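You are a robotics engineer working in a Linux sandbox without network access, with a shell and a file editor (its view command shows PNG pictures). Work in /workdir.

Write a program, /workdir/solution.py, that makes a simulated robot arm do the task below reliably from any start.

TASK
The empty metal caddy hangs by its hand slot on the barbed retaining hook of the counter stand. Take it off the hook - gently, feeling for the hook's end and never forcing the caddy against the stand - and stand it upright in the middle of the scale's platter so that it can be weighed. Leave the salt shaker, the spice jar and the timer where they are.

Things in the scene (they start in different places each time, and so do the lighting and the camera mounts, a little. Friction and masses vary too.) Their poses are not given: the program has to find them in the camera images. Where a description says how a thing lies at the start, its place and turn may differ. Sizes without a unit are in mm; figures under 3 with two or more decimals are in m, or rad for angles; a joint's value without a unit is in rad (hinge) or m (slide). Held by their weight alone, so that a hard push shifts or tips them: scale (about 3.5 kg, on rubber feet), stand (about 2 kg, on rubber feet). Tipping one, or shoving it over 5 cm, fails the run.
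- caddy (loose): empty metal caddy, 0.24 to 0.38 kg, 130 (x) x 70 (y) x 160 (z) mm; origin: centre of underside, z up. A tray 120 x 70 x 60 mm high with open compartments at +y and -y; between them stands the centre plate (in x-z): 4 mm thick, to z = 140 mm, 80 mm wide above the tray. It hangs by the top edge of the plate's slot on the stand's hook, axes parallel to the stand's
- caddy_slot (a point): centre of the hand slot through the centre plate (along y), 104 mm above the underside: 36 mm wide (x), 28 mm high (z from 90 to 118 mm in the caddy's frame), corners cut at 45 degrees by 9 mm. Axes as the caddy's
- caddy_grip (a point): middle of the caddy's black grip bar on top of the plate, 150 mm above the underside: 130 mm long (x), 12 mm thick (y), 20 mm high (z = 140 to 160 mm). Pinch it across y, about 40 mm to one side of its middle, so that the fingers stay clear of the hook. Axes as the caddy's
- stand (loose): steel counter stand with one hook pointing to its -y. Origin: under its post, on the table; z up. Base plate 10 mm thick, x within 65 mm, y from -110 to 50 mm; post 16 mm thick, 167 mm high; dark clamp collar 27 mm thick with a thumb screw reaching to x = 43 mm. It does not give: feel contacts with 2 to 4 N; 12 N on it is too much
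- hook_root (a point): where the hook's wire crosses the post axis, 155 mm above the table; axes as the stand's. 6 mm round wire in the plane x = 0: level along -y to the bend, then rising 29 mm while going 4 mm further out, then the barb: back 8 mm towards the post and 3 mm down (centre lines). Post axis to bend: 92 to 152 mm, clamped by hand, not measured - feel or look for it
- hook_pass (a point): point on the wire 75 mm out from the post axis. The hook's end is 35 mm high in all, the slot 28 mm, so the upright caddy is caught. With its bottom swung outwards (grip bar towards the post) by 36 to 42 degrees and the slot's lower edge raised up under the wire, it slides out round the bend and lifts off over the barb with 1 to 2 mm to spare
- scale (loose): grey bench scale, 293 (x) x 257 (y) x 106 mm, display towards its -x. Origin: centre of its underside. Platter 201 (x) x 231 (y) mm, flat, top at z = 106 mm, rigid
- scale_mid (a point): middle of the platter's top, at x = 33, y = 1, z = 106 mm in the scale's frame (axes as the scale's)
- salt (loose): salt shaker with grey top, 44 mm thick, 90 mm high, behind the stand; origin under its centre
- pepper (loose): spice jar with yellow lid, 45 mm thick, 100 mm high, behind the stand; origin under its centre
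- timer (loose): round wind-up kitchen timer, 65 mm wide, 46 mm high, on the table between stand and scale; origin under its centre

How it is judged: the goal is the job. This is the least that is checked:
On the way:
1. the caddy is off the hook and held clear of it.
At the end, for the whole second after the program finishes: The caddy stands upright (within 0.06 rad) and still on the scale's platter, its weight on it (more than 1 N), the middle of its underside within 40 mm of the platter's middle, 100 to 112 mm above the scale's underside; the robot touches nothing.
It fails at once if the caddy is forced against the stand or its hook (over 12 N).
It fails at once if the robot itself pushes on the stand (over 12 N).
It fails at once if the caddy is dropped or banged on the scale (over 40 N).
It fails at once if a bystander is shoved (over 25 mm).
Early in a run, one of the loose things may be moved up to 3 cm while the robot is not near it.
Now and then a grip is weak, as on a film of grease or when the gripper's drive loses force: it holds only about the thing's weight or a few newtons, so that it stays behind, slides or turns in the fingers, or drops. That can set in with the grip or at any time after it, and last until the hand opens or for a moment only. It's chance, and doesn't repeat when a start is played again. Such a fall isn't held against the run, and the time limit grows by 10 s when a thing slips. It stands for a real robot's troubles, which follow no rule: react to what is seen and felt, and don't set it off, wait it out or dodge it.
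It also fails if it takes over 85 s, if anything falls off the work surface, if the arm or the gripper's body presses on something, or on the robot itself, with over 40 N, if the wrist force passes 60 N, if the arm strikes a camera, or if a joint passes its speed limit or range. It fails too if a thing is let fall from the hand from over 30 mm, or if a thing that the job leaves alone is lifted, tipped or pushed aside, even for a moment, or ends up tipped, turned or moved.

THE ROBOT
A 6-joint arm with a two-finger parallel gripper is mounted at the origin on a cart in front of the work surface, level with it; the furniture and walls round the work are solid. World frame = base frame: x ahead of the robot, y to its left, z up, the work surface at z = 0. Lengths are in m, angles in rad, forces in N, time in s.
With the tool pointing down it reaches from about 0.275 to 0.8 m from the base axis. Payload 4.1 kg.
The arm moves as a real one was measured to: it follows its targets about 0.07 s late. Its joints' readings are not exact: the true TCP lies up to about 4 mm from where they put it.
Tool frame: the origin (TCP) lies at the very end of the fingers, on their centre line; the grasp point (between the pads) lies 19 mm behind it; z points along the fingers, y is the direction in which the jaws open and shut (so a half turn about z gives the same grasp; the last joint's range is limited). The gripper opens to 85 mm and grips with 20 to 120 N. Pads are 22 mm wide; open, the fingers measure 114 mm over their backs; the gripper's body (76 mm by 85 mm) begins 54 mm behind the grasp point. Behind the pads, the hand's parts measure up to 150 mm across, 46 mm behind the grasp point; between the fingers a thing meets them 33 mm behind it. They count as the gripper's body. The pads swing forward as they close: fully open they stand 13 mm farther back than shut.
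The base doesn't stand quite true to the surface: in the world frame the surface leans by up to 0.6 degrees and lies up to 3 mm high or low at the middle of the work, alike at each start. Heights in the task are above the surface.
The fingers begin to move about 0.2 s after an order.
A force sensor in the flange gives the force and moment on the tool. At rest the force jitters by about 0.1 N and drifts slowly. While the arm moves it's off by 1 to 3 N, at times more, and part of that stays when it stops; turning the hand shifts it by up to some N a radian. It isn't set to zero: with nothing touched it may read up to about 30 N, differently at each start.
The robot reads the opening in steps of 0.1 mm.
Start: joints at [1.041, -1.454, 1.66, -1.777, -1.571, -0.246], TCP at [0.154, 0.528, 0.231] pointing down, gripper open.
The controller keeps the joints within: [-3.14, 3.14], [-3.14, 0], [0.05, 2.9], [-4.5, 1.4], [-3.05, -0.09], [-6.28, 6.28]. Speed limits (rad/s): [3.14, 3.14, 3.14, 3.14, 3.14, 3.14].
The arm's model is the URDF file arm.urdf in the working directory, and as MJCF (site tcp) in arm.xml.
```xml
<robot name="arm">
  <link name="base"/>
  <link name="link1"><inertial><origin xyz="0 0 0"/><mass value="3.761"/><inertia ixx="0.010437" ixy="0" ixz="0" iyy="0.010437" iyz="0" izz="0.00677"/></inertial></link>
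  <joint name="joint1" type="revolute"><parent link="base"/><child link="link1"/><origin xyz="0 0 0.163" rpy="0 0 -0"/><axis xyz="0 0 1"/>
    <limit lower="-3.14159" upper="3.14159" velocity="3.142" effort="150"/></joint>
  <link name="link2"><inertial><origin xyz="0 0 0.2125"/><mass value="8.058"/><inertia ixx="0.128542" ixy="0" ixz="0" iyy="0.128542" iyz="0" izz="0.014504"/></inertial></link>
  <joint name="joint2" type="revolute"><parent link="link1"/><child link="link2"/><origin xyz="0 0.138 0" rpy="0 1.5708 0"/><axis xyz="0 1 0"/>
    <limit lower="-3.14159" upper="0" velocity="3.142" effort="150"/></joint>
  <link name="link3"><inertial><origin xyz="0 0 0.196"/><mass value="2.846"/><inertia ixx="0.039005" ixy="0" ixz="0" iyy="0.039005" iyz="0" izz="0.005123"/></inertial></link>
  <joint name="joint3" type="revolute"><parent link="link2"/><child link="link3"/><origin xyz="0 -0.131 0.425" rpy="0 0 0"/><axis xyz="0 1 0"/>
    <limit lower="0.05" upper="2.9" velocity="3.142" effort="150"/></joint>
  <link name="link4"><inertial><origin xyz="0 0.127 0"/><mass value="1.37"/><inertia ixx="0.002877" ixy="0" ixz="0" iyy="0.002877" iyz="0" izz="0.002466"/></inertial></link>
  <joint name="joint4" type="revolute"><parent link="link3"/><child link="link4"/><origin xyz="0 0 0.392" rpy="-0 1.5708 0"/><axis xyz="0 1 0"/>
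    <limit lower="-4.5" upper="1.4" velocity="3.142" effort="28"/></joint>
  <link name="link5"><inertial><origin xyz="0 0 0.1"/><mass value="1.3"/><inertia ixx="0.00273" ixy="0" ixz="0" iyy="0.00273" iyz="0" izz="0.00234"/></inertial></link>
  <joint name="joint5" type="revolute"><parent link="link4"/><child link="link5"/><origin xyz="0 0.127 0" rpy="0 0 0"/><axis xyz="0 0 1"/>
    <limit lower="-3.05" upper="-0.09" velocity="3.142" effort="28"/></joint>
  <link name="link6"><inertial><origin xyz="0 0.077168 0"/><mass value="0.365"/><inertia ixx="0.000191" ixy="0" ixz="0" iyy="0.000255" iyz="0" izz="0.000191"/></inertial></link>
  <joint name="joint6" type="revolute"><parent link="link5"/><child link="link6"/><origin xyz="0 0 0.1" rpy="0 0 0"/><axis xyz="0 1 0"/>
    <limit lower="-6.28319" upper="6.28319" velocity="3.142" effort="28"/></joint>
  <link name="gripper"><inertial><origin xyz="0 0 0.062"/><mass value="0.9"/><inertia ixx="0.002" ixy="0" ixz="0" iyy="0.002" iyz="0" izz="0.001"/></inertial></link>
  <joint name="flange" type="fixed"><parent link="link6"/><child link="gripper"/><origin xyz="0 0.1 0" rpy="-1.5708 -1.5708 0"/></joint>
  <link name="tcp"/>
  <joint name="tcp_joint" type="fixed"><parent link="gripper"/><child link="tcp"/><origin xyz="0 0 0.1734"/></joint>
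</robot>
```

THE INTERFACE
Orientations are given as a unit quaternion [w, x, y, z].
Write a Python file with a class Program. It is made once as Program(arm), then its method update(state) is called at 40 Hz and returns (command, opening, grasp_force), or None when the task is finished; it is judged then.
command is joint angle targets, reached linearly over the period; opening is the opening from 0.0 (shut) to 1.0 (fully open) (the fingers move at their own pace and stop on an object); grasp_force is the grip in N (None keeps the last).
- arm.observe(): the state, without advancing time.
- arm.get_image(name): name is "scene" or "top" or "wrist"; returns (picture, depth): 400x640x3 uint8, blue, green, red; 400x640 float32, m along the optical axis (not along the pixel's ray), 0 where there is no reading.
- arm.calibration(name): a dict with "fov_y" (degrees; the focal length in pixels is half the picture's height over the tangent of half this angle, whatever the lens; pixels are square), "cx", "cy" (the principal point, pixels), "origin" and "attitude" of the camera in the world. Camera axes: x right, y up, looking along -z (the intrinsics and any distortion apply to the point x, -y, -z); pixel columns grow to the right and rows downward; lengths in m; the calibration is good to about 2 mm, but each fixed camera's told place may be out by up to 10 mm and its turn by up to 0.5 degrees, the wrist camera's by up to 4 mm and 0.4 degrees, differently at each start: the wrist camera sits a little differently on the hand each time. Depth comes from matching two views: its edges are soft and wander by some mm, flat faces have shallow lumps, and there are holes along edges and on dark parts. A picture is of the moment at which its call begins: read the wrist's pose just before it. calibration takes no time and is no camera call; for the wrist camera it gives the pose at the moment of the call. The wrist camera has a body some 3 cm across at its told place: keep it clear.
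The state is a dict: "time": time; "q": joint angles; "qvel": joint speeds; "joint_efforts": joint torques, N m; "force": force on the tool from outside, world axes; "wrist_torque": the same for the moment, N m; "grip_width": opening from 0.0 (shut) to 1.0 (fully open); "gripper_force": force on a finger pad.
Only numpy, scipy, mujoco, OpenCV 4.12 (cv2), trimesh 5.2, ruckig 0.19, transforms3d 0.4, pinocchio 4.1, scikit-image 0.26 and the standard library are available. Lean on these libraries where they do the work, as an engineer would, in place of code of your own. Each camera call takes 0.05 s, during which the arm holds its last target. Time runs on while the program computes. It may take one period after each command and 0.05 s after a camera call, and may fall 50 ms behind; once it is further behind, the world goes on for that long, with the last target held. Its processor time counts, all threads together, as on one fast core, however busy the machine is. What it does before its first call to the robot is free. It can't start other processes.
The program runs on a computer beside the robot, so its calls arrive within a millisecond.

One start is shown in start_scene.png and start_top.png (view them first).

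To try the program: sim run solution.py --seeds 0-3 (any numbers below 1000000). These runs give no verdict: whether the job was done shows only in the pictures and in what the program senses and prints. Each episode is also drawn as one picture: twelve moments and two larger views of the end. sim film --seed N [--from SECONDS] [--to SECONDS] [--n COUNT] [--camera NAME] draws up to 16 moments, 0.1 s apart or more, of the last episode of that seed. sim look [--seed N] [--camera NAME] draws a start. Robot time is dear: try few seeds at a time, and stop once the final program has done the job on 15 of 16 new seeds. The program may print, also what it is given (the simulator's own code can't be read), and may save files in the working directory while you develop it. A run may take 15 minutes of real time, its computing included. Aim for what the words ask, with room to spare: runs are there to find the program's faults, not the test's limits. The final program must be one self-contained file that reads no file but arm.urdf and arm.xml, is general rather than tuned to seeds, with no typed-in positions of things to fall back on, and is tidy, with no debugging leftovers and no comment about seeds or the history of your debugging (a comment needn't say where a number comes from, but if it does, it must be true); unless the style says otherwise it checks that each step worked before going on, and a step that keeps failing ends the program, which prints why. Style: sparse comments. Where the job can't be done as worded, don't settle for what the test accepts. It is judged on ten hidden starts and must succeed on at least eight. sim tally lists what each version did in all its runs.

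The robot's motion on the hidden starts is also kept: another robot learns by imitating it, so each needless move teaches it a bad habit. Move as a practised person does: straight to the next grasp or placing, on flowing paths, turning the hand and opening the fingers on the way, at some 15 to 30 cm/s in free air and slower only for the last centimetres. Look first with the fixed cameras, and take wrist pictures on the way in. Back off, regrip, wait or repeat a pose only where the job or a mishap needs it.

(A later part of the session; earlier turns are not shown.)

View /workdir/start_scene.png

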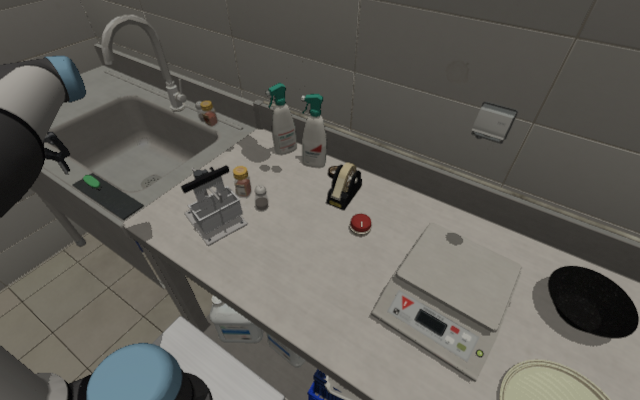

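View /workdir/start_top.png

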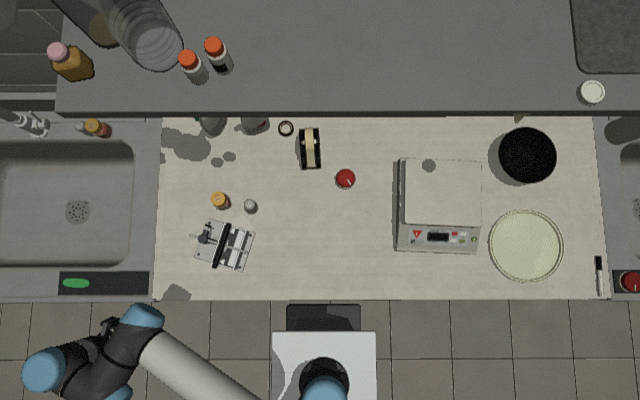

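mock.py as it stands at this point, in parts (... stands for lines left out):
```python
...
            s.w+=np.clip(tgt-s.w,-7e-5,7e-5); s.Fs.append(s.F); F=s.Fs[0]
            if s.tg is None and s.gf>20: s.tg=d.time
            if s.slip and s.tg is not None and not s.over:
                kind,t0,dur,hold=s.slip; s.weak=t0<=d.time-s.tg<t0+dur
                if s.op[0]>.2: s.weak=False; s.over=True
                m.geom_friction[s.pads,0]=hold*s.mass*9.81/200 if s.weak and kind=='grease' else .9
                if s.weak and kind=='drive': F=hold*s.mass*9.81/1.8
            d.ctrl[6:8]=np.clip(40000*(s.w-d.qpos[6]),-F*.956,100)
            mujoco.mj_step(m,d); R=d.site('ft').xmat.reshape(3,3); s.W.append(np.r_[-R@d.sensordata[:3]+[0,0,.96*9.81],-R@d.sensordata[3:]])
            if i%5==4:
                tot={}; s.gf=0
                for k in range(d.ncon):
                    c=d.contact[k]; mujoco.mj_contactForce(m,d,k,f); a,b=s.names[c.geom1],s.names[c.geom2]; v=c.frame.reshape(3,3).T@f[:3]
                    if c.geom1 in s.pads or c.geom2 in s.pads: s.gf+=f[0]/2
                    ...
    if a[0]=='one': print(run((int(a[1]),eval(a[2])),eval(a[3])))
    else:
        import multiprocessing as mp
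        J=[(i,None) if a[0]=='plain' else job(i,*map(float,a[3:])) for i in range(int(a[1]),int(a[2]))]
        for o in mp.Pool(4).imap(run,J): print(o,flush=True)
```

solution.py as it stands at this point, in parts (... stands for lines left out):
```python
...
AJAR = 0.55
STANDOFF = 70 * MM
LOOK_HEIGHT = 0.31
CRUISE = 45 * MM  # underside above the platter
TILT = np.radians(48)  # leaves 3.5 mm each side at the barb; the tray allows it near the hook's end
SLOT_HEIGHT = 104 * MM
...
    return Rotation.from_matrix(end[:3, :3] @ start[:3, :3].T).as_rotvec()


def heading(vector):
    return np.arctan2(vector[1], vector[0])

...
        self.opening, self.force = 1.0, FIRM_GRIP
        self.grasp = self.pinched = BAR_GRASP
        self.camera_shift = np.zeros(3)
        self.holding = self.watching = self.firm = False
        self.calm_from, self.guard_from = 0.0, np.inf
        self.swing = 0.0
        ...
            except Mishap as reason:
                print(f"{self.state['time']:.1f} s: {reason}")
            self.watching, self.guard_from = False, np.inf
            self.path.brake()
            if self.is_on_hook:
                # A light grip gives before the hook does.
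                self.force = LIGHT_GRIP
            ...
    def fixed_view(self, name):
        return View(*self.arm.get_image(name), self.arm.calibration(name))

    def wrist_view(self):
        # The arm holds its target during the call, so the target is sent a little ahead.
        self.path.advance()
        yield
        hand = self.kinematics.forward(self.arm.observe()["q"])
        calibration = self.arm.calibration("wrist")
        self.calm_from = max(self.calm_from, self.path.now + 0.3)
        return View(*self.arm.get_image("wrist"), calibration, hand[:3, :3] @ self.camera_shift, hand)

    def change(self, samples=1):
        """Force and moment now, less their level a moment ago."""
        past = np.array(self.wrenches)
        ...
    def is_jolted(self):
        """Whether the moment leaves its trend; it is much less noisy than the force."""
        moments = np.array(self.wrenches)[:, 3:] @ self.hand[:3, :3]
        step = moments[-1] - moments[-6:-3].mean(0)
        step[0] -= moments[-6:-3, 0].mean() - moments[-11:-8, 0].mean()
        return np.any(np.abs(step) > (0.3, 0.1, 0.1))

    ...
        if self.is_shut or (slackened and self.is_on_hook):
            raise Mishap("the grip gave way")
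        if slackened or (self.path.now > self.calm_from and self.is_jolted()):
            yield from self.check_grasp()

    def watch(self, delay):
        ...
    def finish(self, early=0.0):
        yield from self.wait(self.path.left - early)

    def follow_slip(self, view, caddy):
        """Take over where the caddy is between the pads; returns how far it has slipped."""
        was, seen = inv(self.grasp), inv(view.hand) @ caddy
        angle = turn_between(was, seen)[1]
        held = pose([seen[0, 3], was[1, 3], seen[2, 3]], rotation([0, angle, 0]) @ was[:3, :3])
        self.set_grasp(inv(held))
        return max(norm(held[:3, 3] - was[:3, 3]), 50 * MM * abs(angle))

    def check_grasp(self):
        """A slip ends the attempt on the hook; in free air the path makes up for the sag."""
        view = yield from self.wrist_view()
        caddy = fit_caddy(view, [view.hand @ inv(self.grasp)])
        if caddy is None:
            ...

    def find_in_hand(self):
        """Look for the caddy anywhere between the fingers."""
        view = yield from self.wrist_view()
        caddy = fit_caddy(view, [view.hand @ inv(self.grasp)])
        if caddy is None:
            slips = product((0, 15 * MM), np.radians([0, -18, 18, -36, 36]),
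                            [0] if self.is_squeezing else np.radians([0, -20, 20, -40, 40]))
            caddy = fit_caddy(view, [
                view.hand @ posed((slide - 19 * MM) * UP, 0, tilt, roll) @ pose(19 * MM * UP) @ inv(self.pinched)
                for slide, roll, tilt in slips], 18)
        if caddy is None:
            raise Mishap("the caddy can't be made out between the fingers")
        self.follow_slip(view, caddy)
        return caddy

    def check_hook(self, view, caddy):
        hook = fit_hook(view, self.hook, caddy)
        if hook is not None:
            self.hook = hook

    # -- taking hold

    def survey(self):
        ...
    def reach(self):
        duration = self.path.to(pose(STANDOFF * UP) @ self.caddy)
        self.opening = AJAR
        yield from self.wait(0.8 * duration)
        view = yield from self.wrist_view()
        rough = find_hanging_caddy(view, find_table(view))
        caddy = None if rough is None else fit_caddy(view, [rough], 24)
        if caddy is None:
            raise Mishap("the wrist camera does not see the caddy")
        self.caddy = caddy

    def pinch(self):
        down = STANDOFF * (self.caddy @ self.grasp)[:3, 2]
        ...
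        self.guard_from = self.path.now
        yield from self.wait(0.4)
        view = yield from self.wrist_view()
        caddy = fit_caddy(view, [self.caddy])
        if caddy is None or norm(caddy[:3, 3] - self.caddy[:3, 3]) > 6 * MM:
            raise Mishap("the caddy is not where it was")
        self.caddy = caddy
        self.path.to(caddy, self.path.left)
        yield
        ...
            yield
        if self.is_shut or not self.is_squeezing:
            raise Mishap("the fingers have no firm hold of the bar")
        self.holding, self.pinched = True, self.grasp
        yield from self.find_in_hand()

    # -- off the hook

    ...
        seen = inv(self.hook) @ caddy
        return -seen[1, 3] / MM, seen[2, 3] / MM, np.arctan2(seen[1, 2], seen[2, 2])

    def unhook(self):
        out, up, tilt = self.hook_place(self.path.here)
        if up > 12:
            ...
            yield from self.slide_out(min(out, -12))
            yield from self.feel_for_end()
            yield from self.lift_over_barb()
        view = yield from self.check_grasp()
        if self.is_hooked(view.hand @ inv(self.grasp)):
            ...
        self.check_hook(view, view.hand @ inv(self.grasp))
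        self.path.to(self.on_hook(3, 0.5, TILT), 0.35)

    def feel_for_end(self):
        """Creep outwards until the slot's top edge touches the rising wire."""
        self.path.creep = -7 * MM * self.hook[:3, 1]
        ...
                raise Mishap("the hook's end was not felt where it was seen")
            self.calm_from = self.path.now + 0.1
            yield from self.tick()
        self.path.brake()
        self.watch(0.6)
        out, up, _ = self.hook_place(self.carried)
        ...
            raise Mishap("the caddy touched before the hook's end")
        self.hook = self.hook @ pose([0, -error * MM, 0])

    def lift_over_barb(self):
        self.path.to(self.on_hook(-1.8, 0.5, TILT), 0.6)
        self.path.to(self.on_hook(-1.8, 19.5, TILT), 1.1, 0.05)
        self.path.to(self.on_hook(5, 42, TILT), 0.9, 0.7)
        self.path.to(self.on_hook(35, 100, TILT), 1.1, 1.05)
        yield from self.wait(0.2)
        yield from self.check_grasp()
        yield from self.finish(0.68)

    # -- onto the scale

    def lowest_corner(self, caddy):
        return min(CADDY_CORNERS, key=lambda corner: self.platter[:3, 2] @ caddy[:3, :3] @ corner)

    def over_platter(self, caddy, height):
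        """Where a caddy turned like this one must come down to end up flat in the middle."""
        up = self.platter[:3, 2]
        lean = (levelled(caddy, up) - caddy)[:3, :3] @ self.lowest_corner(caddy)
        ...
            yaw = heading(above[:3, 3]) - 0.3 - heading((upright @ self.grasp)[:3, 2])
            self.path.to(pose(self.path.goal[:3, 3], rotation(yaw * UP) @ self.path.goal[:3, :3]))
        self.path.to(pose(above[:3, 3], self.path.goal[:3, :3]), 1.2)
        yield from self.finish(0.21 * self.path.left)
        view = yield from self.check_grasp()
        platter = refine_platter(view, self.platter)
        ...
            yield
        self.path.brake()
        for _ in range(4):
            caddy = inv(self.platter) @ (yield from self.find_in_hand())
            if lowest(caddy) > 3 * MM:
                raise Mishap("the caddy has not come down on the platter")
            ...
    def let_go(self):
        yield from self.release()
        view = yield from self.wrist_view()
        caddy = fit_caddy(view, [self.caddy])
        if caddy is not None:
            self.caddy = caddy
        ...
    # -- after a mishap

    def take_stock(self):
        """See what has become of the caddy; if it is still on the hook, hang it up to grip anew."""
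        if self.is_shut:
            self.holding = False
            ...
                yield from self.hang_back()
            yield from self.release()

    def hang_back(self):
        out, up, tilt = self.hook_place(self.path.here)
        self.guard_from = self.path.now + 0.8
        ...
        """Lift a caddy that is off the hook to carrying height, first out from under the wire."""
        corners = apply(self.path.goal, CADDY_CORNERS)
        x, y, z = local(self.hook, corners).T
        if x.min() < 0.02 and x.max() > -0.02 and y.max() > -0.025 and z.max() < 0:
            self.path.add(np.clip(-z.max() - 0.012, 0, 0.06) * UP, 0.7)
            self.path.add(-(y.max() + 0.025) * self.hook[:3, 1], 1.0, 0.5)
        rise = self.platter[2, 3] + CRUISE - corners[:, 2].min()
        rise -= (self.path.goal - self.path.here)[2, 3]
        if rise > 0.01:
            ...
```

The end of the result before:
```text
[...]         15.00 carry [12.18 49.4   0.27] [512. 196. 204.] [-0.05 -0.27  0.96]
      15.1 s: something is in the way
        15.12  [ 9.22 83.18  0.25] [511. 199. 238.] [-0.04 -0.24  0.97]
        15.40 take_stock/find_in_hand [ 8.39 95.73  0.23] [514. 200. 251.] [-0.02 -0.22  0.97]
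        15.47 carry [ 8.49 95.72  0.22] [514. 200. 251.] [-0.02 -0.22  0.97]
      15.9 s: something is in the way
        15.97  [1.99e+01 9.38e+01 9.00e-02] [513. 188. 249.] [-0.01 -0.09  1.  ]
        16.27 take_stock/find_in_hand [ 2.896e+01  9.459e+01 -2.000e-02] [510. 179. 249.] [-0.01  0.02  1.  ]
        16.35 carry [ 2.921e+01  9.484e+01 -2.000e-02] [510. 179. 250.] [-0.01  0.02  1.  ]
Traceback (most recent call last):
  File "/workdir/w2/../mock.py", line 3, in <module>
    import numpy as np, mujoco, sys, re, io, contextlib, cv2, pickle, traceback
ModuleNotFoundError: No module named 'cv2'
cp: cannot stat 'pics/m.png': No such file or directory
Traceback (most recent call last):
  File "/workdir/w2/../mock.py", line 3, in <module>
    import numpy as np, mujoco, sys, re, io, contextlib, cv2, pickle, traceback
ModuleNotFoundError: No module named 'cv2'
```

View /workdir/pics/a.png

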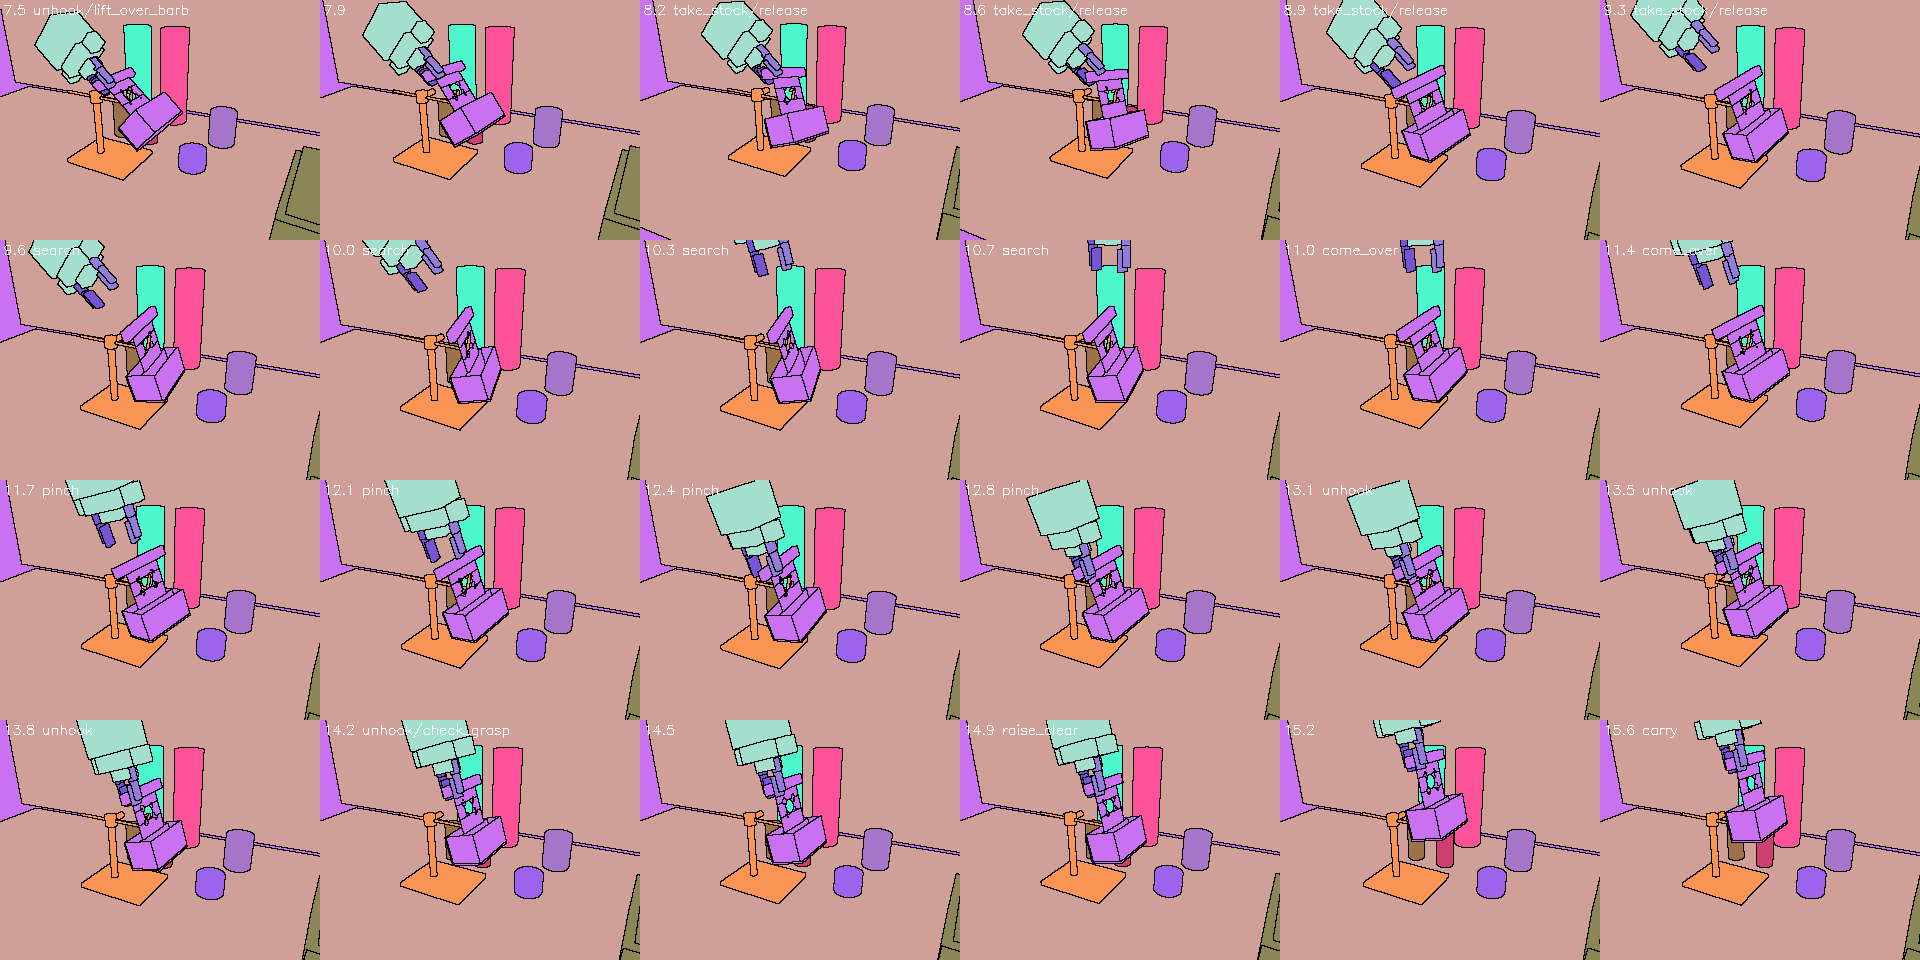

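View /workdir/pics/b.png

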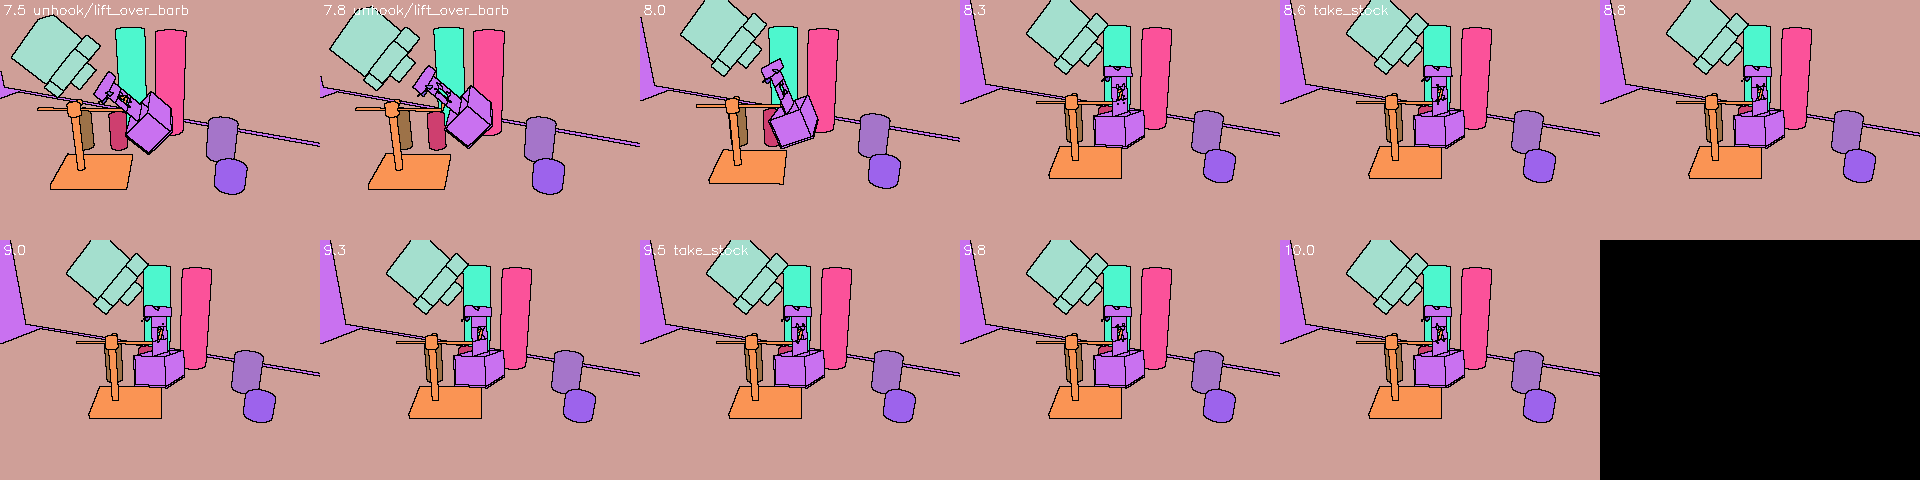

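```bash
cd /workdir; rm -rf w2 o1 o2; cat > ed.py <<'E'
class Ed:
    def __init__(s,f): s.f=f; s.s=open(f).read()
    def rep(s,a,b,n=1):
        assert s.s.count(a)==n,(s.s.count(a),a); s.s=s.s.replace(a,b)
    def between(s,a,b,new):
        i=s.s.index(a); j=s.s.index(b,i); s.s=s.s[:i]+new+s.s[j:]
    def save(s): open(s.f,'w').write(s.s)
E
python3 - <<'E'
from ed import Ed
e=Ed('solution.py'); rep=e.rep; between=e.between
between("    def wrist_view(","    def change(",'''    def wrist_view(self):
        # The arm halts for the call, which is felt as a jolt.
        self.calm_from = max(self.calm_from, self.path.now + 0.4)
        hand = self.kinematics.forward(self.arm.observe()["q"])
        calibration = self.arm.calibration("wrist")
        return View(*self.arm.get_image("wrist"), calibration, hand[:3, :3] @ self.camera_shift, hand)

''')
e.s=e.s.replace("yield from self.wrist_view()","self.wrist_view()").replace("yield from self.check_grasp()","self.check_grasp()").replace("(yield from self.find_in_hand())","self.find_in_hand()").replace("yield from self.find_in_hand()","self.find_in_hand()")
rep("step = moments[-1] - moments[-6:-3].mean(0)","step = moments[-2:].mean(0) - moments[-7:-4].mean(0)")
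rep("moments[-6:-3, 0].mean() - moments[-11:-8, 0].mean()","moments[-7:-4, 0].mean() - moments[-12:-9, 0].mean()")
rep("CRUISE = 45 * MM","CRUISE = 50 * MM")
between("    def follow_slip(","    def check_grasp(",'''    def follow_slip(self, view, caddy):
        """Take over where the caddy is between the pads; returns how far it has slipped."""
        was, seen = inv(self.grasp), inv(view.hand) @ caddy
        turn = rotation(turn_between(was, seen) * [0, 1, 0])
        held = pose([seen[0, 3], was[1, 3], seen[2, 3]], turn @ was[:3, :3])
        self.set_grasp(inv(held))
        return mismatch(was, held)

''')
rep('''def heading(''','''def mismatch(a, b):
    return max(norm(a[:3, 3] - b[:3, 3]), 50 * MM * norm(turn_between(a, b)))


def heading(''')
rep('''            slips = product((0, 15 * MM), np.radians([0, -18, 18, -36, 36]),
                            [0] if self.is_squeezing else np.radians([0, -20, 20, -40, 40]))
''','''            angles = np.radians([0, -18, 18, -36, 36])
''')
rep("for slide, roll, tilt in slips], 18)","for slide, roll, tilt in product((0, 15 * MM), angles, angles)], 18)")
between("    def check_hook(","    # -- taking hold",'''    def check_hook(self):
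        view = self.check_grasp()
        hook = fit_hook(view, self.hook, view.hand @ inv(self.grasp))
        if hook is not None:
            self.hook = hook

''')
rep("yield from self.wait(0.8 * duration)","yield from self.wait(0.82 * duration)")
between("        caddy = fit_caddy(view, [self.caddy])\n        if caddy is None or norm","        yield\n",'''        rolls = [0] if self.hook is None else np.radians([0, -14, 14])
        caddy = fit_caddy(view, [self.caddy @ posed(roll=roll) for roll in rolls])
        if caddy is None or mismatch(self.at_rest(caddy), self.caddy) > 7 * MM:
            raise Mishap("the caddy is not where it was")
        self.caddy = self.at_rest(caddy)
        self.path.to(self.caddy, self.path.left)
''')
rep('''        self.holding, self.pinched = True, self.grasp
        self.find_in_hand()
''','''        self.holding, self.resumed = True, False
        self.pinched = self.grasp
        self.find_in_hand()
''')
rep("self.holding = self.watching = self.firm = False","self.holding = self.watching = self.firm = self.resumed = False")
between("    def unhook(","    def feel_for_end(",'''    def at_rest(self, caddy):
        """The pose that a caddy swinging on the level wire swings about; any other pose as it is."""
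        if self.hook is None or not self.is_hooked(caddy):
            return caddy
        out, up, _ = self.hook_place(caddy)
        return self.on_hook(out, -11, 0) if up < 0 else caddy

    def unhook(self):
        out, up, tilt = self.hook_place(self.path.here)
        if up < 9:
            yield from self.slide_out(out, max(0, tilt))
            yield from self.feel_for_end()
        elif tilt < 0.8 * TILT:
            # Perched on top of the barb after a slip, it is already past the narrows.
            self.path.to(self.on_hook(out + 4, up + 9, tilt), 0.8)
            yield from self.finish()
        yield from self.lift_over_barb()

    def slide_out(self, out, tilt):
        ahead = max(0, 1 - tilt / TILT)
        self.path.to(self.on_hook(min(out, 1 - 13 * ahead), 4 * ahead, tilt), 0.6)
        self.path.to(self.on_hook(1, 0.5, TILT), 0.7 + 1.2 * ahead, 0.2)
        self.watch(0.55)
        yield from self.wait(0.45)
        self.check_hook()
        self.path.to(self.on_hook(1, 0.5, TILT), 0.4)
        yield from self.finish(0.25)
        self.check_hook()
        self.path.to(self.on_hook(3, 0.5, TILT), 0.35)

''')
rep('''        self.path.brake()
        self.watch(0.6)
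''','''        self.path.brake()
''')
between("    def lift_over_barb(","    # -- onto the scale",'''    def lift_over_barb(self):
        start = self.hook_place(self.path.here)[1]
        for out, up, duration, delay in (
                (-1.8, 0.5, 0.6, 0), (-1.8, 19.5, 1.1, 0.05), (5, 42, 0.9, 0.7), (35, 100, 1.1, 1.05)):
            if start > max(up, 6):
                out, up = mid_passage(start), start
            self.path.to(self.on_hook(out, up, TILT), duration, delay)
        self.watch(0.6)
        self.check_grasp()
        yield from self.wait(1.35)
        self.check_grasp()
        if self.is_on_hook:
            raise Mishap("the caddy is still on the hook")
        yield from self.wait(0.05)

''')
rep("yield from self.finish(0.21 * self.path.left)","yield from self.finish(0.18 * self.path.left)")
between("        caddy = self.find_in_hand()\n        if self.is_hooked(caddy):","    def hang_back(",'''        caddy = self.find_in_hand()
        if not self.is_hooked(caddy):
            return
        if self.is_squeezing and not self.resumed and mismatch(caddy, self.hand @ inv(self.pinched)) < 2 * MM:
            self.resumed = True
            return
        if self.is_squeezing or self.hook_place(caddy)[1] < 12:
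            yield from self.hang_back()
        yield from self.release()

''')
rep('"""See what has become of the caddy; if it is still on the hook, hang it up to grip anew."""','"""See what has become of the caddy; if it has slipped on the hook, hang it up to grip anew."""')
rep('''                self.caddy = caddy
                return view''','''                self.caddy = self.at_rest(caddy)
                return view''')
between("        if x.min() < 0.02 and x.max()","        rise = self.platter",'''        if x.min() < 0.02 and x.max() > -0.02 and y.max() > -0.025 and z.min() < 0.035:
            self.path.add(np.clip(-z.max() - 0.012, 0, 0.06) * UP, 0.7)
            self.path.add(-(y.max() + 0.025) * self.hook[:3, 1], 1.0, 0.5 if z.max() < 0 else 0)
''')
e.save()
e=Ed('mock.py')
e.rep("                kind,t0,dur,hold=s.slip; s.weak","""                kind,t0,dur,hold=s.slip
                if kind=='lay' and d.time-s.tg>t0:
                    s.over=True; r=s.r; Rq=Rot.from_euler('ZXY',[r.uniform(-3.14,3.14),*[(0,0),(1.57,0),(0,1.57)][dur]]); c=d.body('caddy').xpos; a=m.joint(m.body('caddy').jntadr[0]).qposadr[0]
                    for _ in range(200):
                        on=r.random()<.25; p=np.r_[s.plat[:2]+r.uniform(-.03,.03,2),.106] if on else np.r_[r.uniform(.36,.6),r.uniform(-.1,.15),0]
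                        d.qpos[a:a+3]=p+[0,0,[.081,.037,.067][dur]]-Rq.apply([0,0,.08]); d.qpos[a+3:a+7]=np.roll(Rq.as_quat(),1); mujoco.mj_forward(m,d)
                        if not any('caddy' in(s.names[k.geom1],s.names[k.geom2]) for k in d.contact): break
                    d.qvel[8:]=0
                s.weak""")
e.rep("J=[(i,None) if a[0]=='plain' else","J=[(i,None) if a[0]=='plain' else (i,('lay',5.0,[1,2,1,0][i%4],0)) if a[0]=='lay' else")
e.save()
E
time python3 mock.py lay 100 132 | cut -c1-300 | paste - - | sed 's/\t */ || /'
```

```text
OK   100 ('lay', 5.0, 1, 0) t=22.1 off=1 qv=2.6 up=[0. 0. 1.] {} || 9.0 s: the caddy slipped
FAIL 101 ('lay', 5.0, 2, 0) t=52.0 off=67 qv=1.7 up=[-1.  0.  0.] {} || 8.9 s: the caddy slipped | 15.4 s: the caddy is not where it was | 22.6 s: the caddy is not where it was | 29.7 s: the caddy is not where it was | 36.9 s: the caddy is not where it was | 44.0 s: the caddy is not where it was | 51.2 s: the caddy is not where it was | Giving up after 7 attempts.
OK   102 ('lay', 5.0, 1, 0) t=25.0 off=1 qv=2.6 up=[0. 0. 1.] {'caddy-table': (4.7, 8.7)} || 8.6 s: the caddy slipped
OK   103 ('lay', 5.0, 0, 0) t=19.2 off=2 qv=1.6 up=[0. 0. 1.] {} || 8.8 s: the caddy slipped
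OK   104 ('lay', 5.0, 1, 0) t=22.2 off=1 qv=2.5 up=[-0.  0.  1.] {} || 8.9 s: the caddy slipped
FAIL 105 ('lay', 5.0, 2, 0) t=45.2 off=423 qv=1.2 up=[-1.  0.  0.] {'caddy-table': (4.9, 8.6)} || 8.6 s: the caddy slipped | 16.7 s: the caddy is not where it was | 21.4 s: the caddy is nowhere to be seen | 27.2 s: the caddy is nowhere to be seen | 32.9 s: the caddy is nowhere to be seen | 38.7 s: the caddy is nowhere to be seen | 44.4 s: the caddy is nowhere to be seen | Giving up after 7
FAIL 106 ('lay', 5.0, 1, 0) t=33.3 off=105 qv=1.6 up=[0.1 1.  0. ] {'caddy-table': (5.3, 9.3)} || 9.2 s: the caddy slipped | 14.9 s: the caddy is nowhere to be seen | 27.2 s: the platter is not where it was | 28.6 s: the platter is not where it was | 29.9 s: the platter is not where it was | 31.2 s: the platter is not where it was | 32.5 s: the platter is not where it was | Giving up after
OK   107 ('lay', 5.0, 0, 0) t=21.4 off=1 qv=1.4 up=[-0.  0.  1.] {'caddy-table': (4.0, 8.9)} || 8.9 s: the caddy slipped
FAIL 108 ('lay', 5.0, 1, 0) t=45.0 off=280 qv=1.2 up=[-0.  1. -0.] {'caddy-table': (3.9, 8.9)} || 8.8 s: the caddy slipped | 14.7 s: the caddy is nowhere to be seen | 20.6 s: the caddy is nowhere to be seen | 26.5 s: the caddy is nowhere to be seen | 32.4 s: the caddy is nowhere to be seen | 38.3 s: the caddy is nowhere to be seen | 44.2 s: the caddy is nowhere to be seen | Giving up after
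FAIL 109 ('lay', 5.0, 2, 0) t=47.7 off=246 qv=1.5 up=[-1.  0.  0.] {'caddy-table': (5.8, 8.8)} || 8.7 s: the caddy slipped | 15.0 s: the caddy is nowhere to be seen | 21.9 s: the caddy is nowhere to be seen | 28.8 s: the caddy is nowhere to be seen | 34.4 s: the caddy is not where it was | 40.1 s: the caddy is nowhere to be seen | 46.9 s: the caddy is nowhere to be seen | Giving up after 7
OK   110 ('lay', 5.0, 1, 0) t=24.6 off=2 qv=2.5 up=[-0.  0.  1.] {} || 9.1 s: the caddy slipped
OK   111 ('lay', 5.0, 0, 0) t=18.2 off=2 qv=1.6 up=[0. 0. 1.] {} || 8.9 s: the caddy slipped
OK   112 ('lay', 5.0, 1, 0) t=24.9 off=2 qv=3.0 up=[-0.  0.  1.] {'caddy-scale': (122.6, 21.8)} || 8.4 s: the caddy slipped | 21.8 s: the caddy does not stand where it was put
FAIL 113 ('lay', 5.0, 2, 0) t=42.4 off=88 qv=1.5 up=[-1. -0.  0.] {} || 8.7 s: the caddy slipped | 14.4 s: the caddy is nowhere to be seen | 19.9 s: the caddy is nowhere to be seen | 25.3 s: the caddy is nowhere to be seen | 30.8 s: the caddy is nowhere to be seen | 36.2 s: the caddy is nowhere to be seen | 41.7 s: the caddy is nowhere to be seen | Giving up after
FAIL 114 ('lay', 5.0, 1, 0) t=23.8 off=103 qv=1.5 up=[0. 1. 0.] {} || 9.1 s: the caddy slipped | 16.3 s: the platter is not where it was | 17.7 s: the platter is not where it was | 19.0 s: the platter is not where it was | 20.4 s: the platter is not where it was | 21.7 s: the platter is not where it was | 23.0 s: the platter is not where it was | Giving up after
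FAIL 115 ('lay', 5.0, 0, 0) t=42.0 off=229 qv=1.2 up=[0. 0. 1.] {'caddy-table': (3.1, 8.9)} || 8.9 s: the caddy slipped | 14.5 s: the caddy is nowhere to be seen | 19.9 s: the caddy is nowhere to be seen | 25.2 s: the caddy is nowhere to be seen | 30.6 s: the caddy is nowhere to be seen | 35.9 s: the caddy is nowhere to be seen | 41.3 s: the caddy is nowhere to be seen | Giving up after
OK   116 ('lay', 5.0, 1, 0) t=24.2 off=3 qv=2.6 up=[0. 0. 1.] {'caddy-table': (4.4, 8.6)} || 8.5 s: the caddy slipped
FAIL 117 ('lay', 5.0, 2, 0) t=48.3 off=330 qv=1.6 up=[-1.  0.  0.] {'caddy-table': (5.2, 9.3)} || 9.3 s: the caddy slipped | 16.8 s: the caddy is not where it was | 21.6 s: the caddy is nowhere to be seen | 28.1 s: the caddy is nowhere to be seen | 34.6 s: the caddy is nowhere to be seen | 41.0 s: the caddy is nowhere to be seen | 47.5 s: the caddy is nowhere to be seen | Giving up after 7
FAIL 118 ('lay', 5.0, 1, 0) t=26.1 off=105 qv=2.4 up=[ 0.1  1.  -0. ] {'caddy-table': (4.5, 8.9)} || 8.8 s: the caddy slipped | 18.6 s: the platter is not where it was | 20.0 s: the platter is not where it was | 21.4 s: the platter is not where it was | 22.7 s: the platter is not where it was | 24.0 s: the platter is not where it was | 25.3 s: the platter is not where it was | Giving up after
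OK   119 ('lay', 5.0, 0, 0) t=18.0 off=4 qv=1.4 up=[0. 0. 1.] {'caddy-table': (5.0, 13.0)} || 8.4 s: the caddy slipped
FAIL 120 ('lay', 5.0, 1, 0) t=37.0 off=105 qv=1.7 up=[0. 1. 0.] {'caddy-table': (4.5, 9.2)} || 9.1 s: the caddy slipped | 14.7 s: the caddy is nowhere to be seen | 19.2 s: the caddy is nowhere to be seen | 23.8 s: the caddy is nowhere to be seen | 30.4 s: something is in the way | 32.5 s: something is in the way | 36.1 s: the platter is not where it was | Giving up after 7 attempts.
FAIL 121 ('lay', 5.0, 2, 0) t=39.6 off=393 qv=1.9 up=[-1.  0.  0.] {'caddy-table': (4.8, 9.1)} || 9.1 s: the caddy slipped | 15.1 s: the caddy is not where it was | 19.8 s: the caddy is not where it was | 24.6 s: the caddy is not where it was | 29.3 s: the caddy is not where it was | 34.1 s: the caddy is not where it was | 38.8 s: the caddy is not where it was | Giving up after 7 attempts.
FAIL 122 ('lay', 5.0, 1, 0) t=39.0 off=342 qv=1.3 up=[-0.  1. -0.] {'caddy-table': (5.0, 9.2)} || 9.2 s: the caddy slipped | 14.7 s: the caddy is nowhere to be seen | 19.4 s: the caddy is nowhere to be seen | 24.1 s: the caddy is nowhere to be seen | 28.8 s: the caddy is nowhere to be seen | 33.5 s: the caddy is nowhere to be seen | 38.2 s: the caddy is nowhere to be seen | Giving up after
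OK   123 ('lay', 5.0, 0, 0) t=20.9 off=2 qv=1.5 up=[-0.  0.  1.] {'caddy-table': (8.1, 15.8)} || 9.1 s: the caddy slipped
OK   124 ('lay', 5.0, 1, 0) t=25.2 off=2 qv=2.6 up=[-0.  0.  1.] {'caddy-table': (4.4, 18.5)} || 9.2 s: the caddy slipped
FAIL 125 ('lay', 5.0, 2, 0) t=41.4 off=383 qv=1.2 up=[-1. -0.  0.] {'caddy-table': (4.5, 9.0)} || 9.0 s: the caddy slipped | 14.7 s: the caddy is nowhere to be seen | 19.8 s: the caddy is nowhere to be seen | 25.0 s: the caddy is nowhere to be seen | 30.2 s: the caddy is nowhere to be seen | 35.4 s: the caddy is nowhere to be seen | 40.6 s: the caddy is nowhere to be seen | Giving up after
FAIL 126 ('lay', 5.0, 1, 0) t=27.9 off=3 qv=2.7 up=[-0.  0.  1.] {'caddy-table': (3.6, 8.3), 'caddy-scale': (129.9, 20.2)} || 8.2 s: the caddy slipped | 20.1 s: something is in the way | 21.8 s: the platter is not where it was | 23.1 s: the platter is not where it was | 24.4 s: the platter is not where it was | 25.8 s: the platter is not where it was | 27.1 s: the platter is not where it was | Giving up after 7 attem
OK   127 ('lay', 5.0, 0, 0) t=11.9 off=7 qv=1.7 up=[0. 0. 1.] {} || 8.8 s: the caddy slipped
OK   128 ('lay', 5.0, 1, 0) t=24.7 off=2 qv=2.9 up=[0. 0. 1.] {'caddy-scale': (105.7, 21.7)} || 9.0 s: the caddy slipped | 21.6 s: the caddy does not stand where it was put
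FAIL 129 ('lay', 5.0, 2, 0) t=40.0 off=96 qv=2.0 up=[-1.  0.  0.] {} || 8.9 s: the caddy slipped | 14.3 s: the caddy is not where it was | 19.4 s: the caddy is nowhere to be seen | 24.4 s: the caddy is nowhere to be seen | 29.3 s: the caddy is nowhere to be seen | 34.3 s: the caddy is nowhere to be seen | 39.2 s: the caddy is nowhere to be seen | Giving up after 7
OK   130 ('lay', 5.0, 1, 0) t=23.2 off=1 qv=2.6 up=[-0.  0.  1.] {'caddy-table': (5.7, 15.7)} || 8.9 s: the caddy slipped
OK   131 ('lay', 5.0, 0, 0) t=20.6 off=2 qv=1.2 up=[-0.  0.  1.] {} || 8.9 s: the caddy slipped

real	3m20.429s
user	12m13.868s
sys	0m25.990s
```

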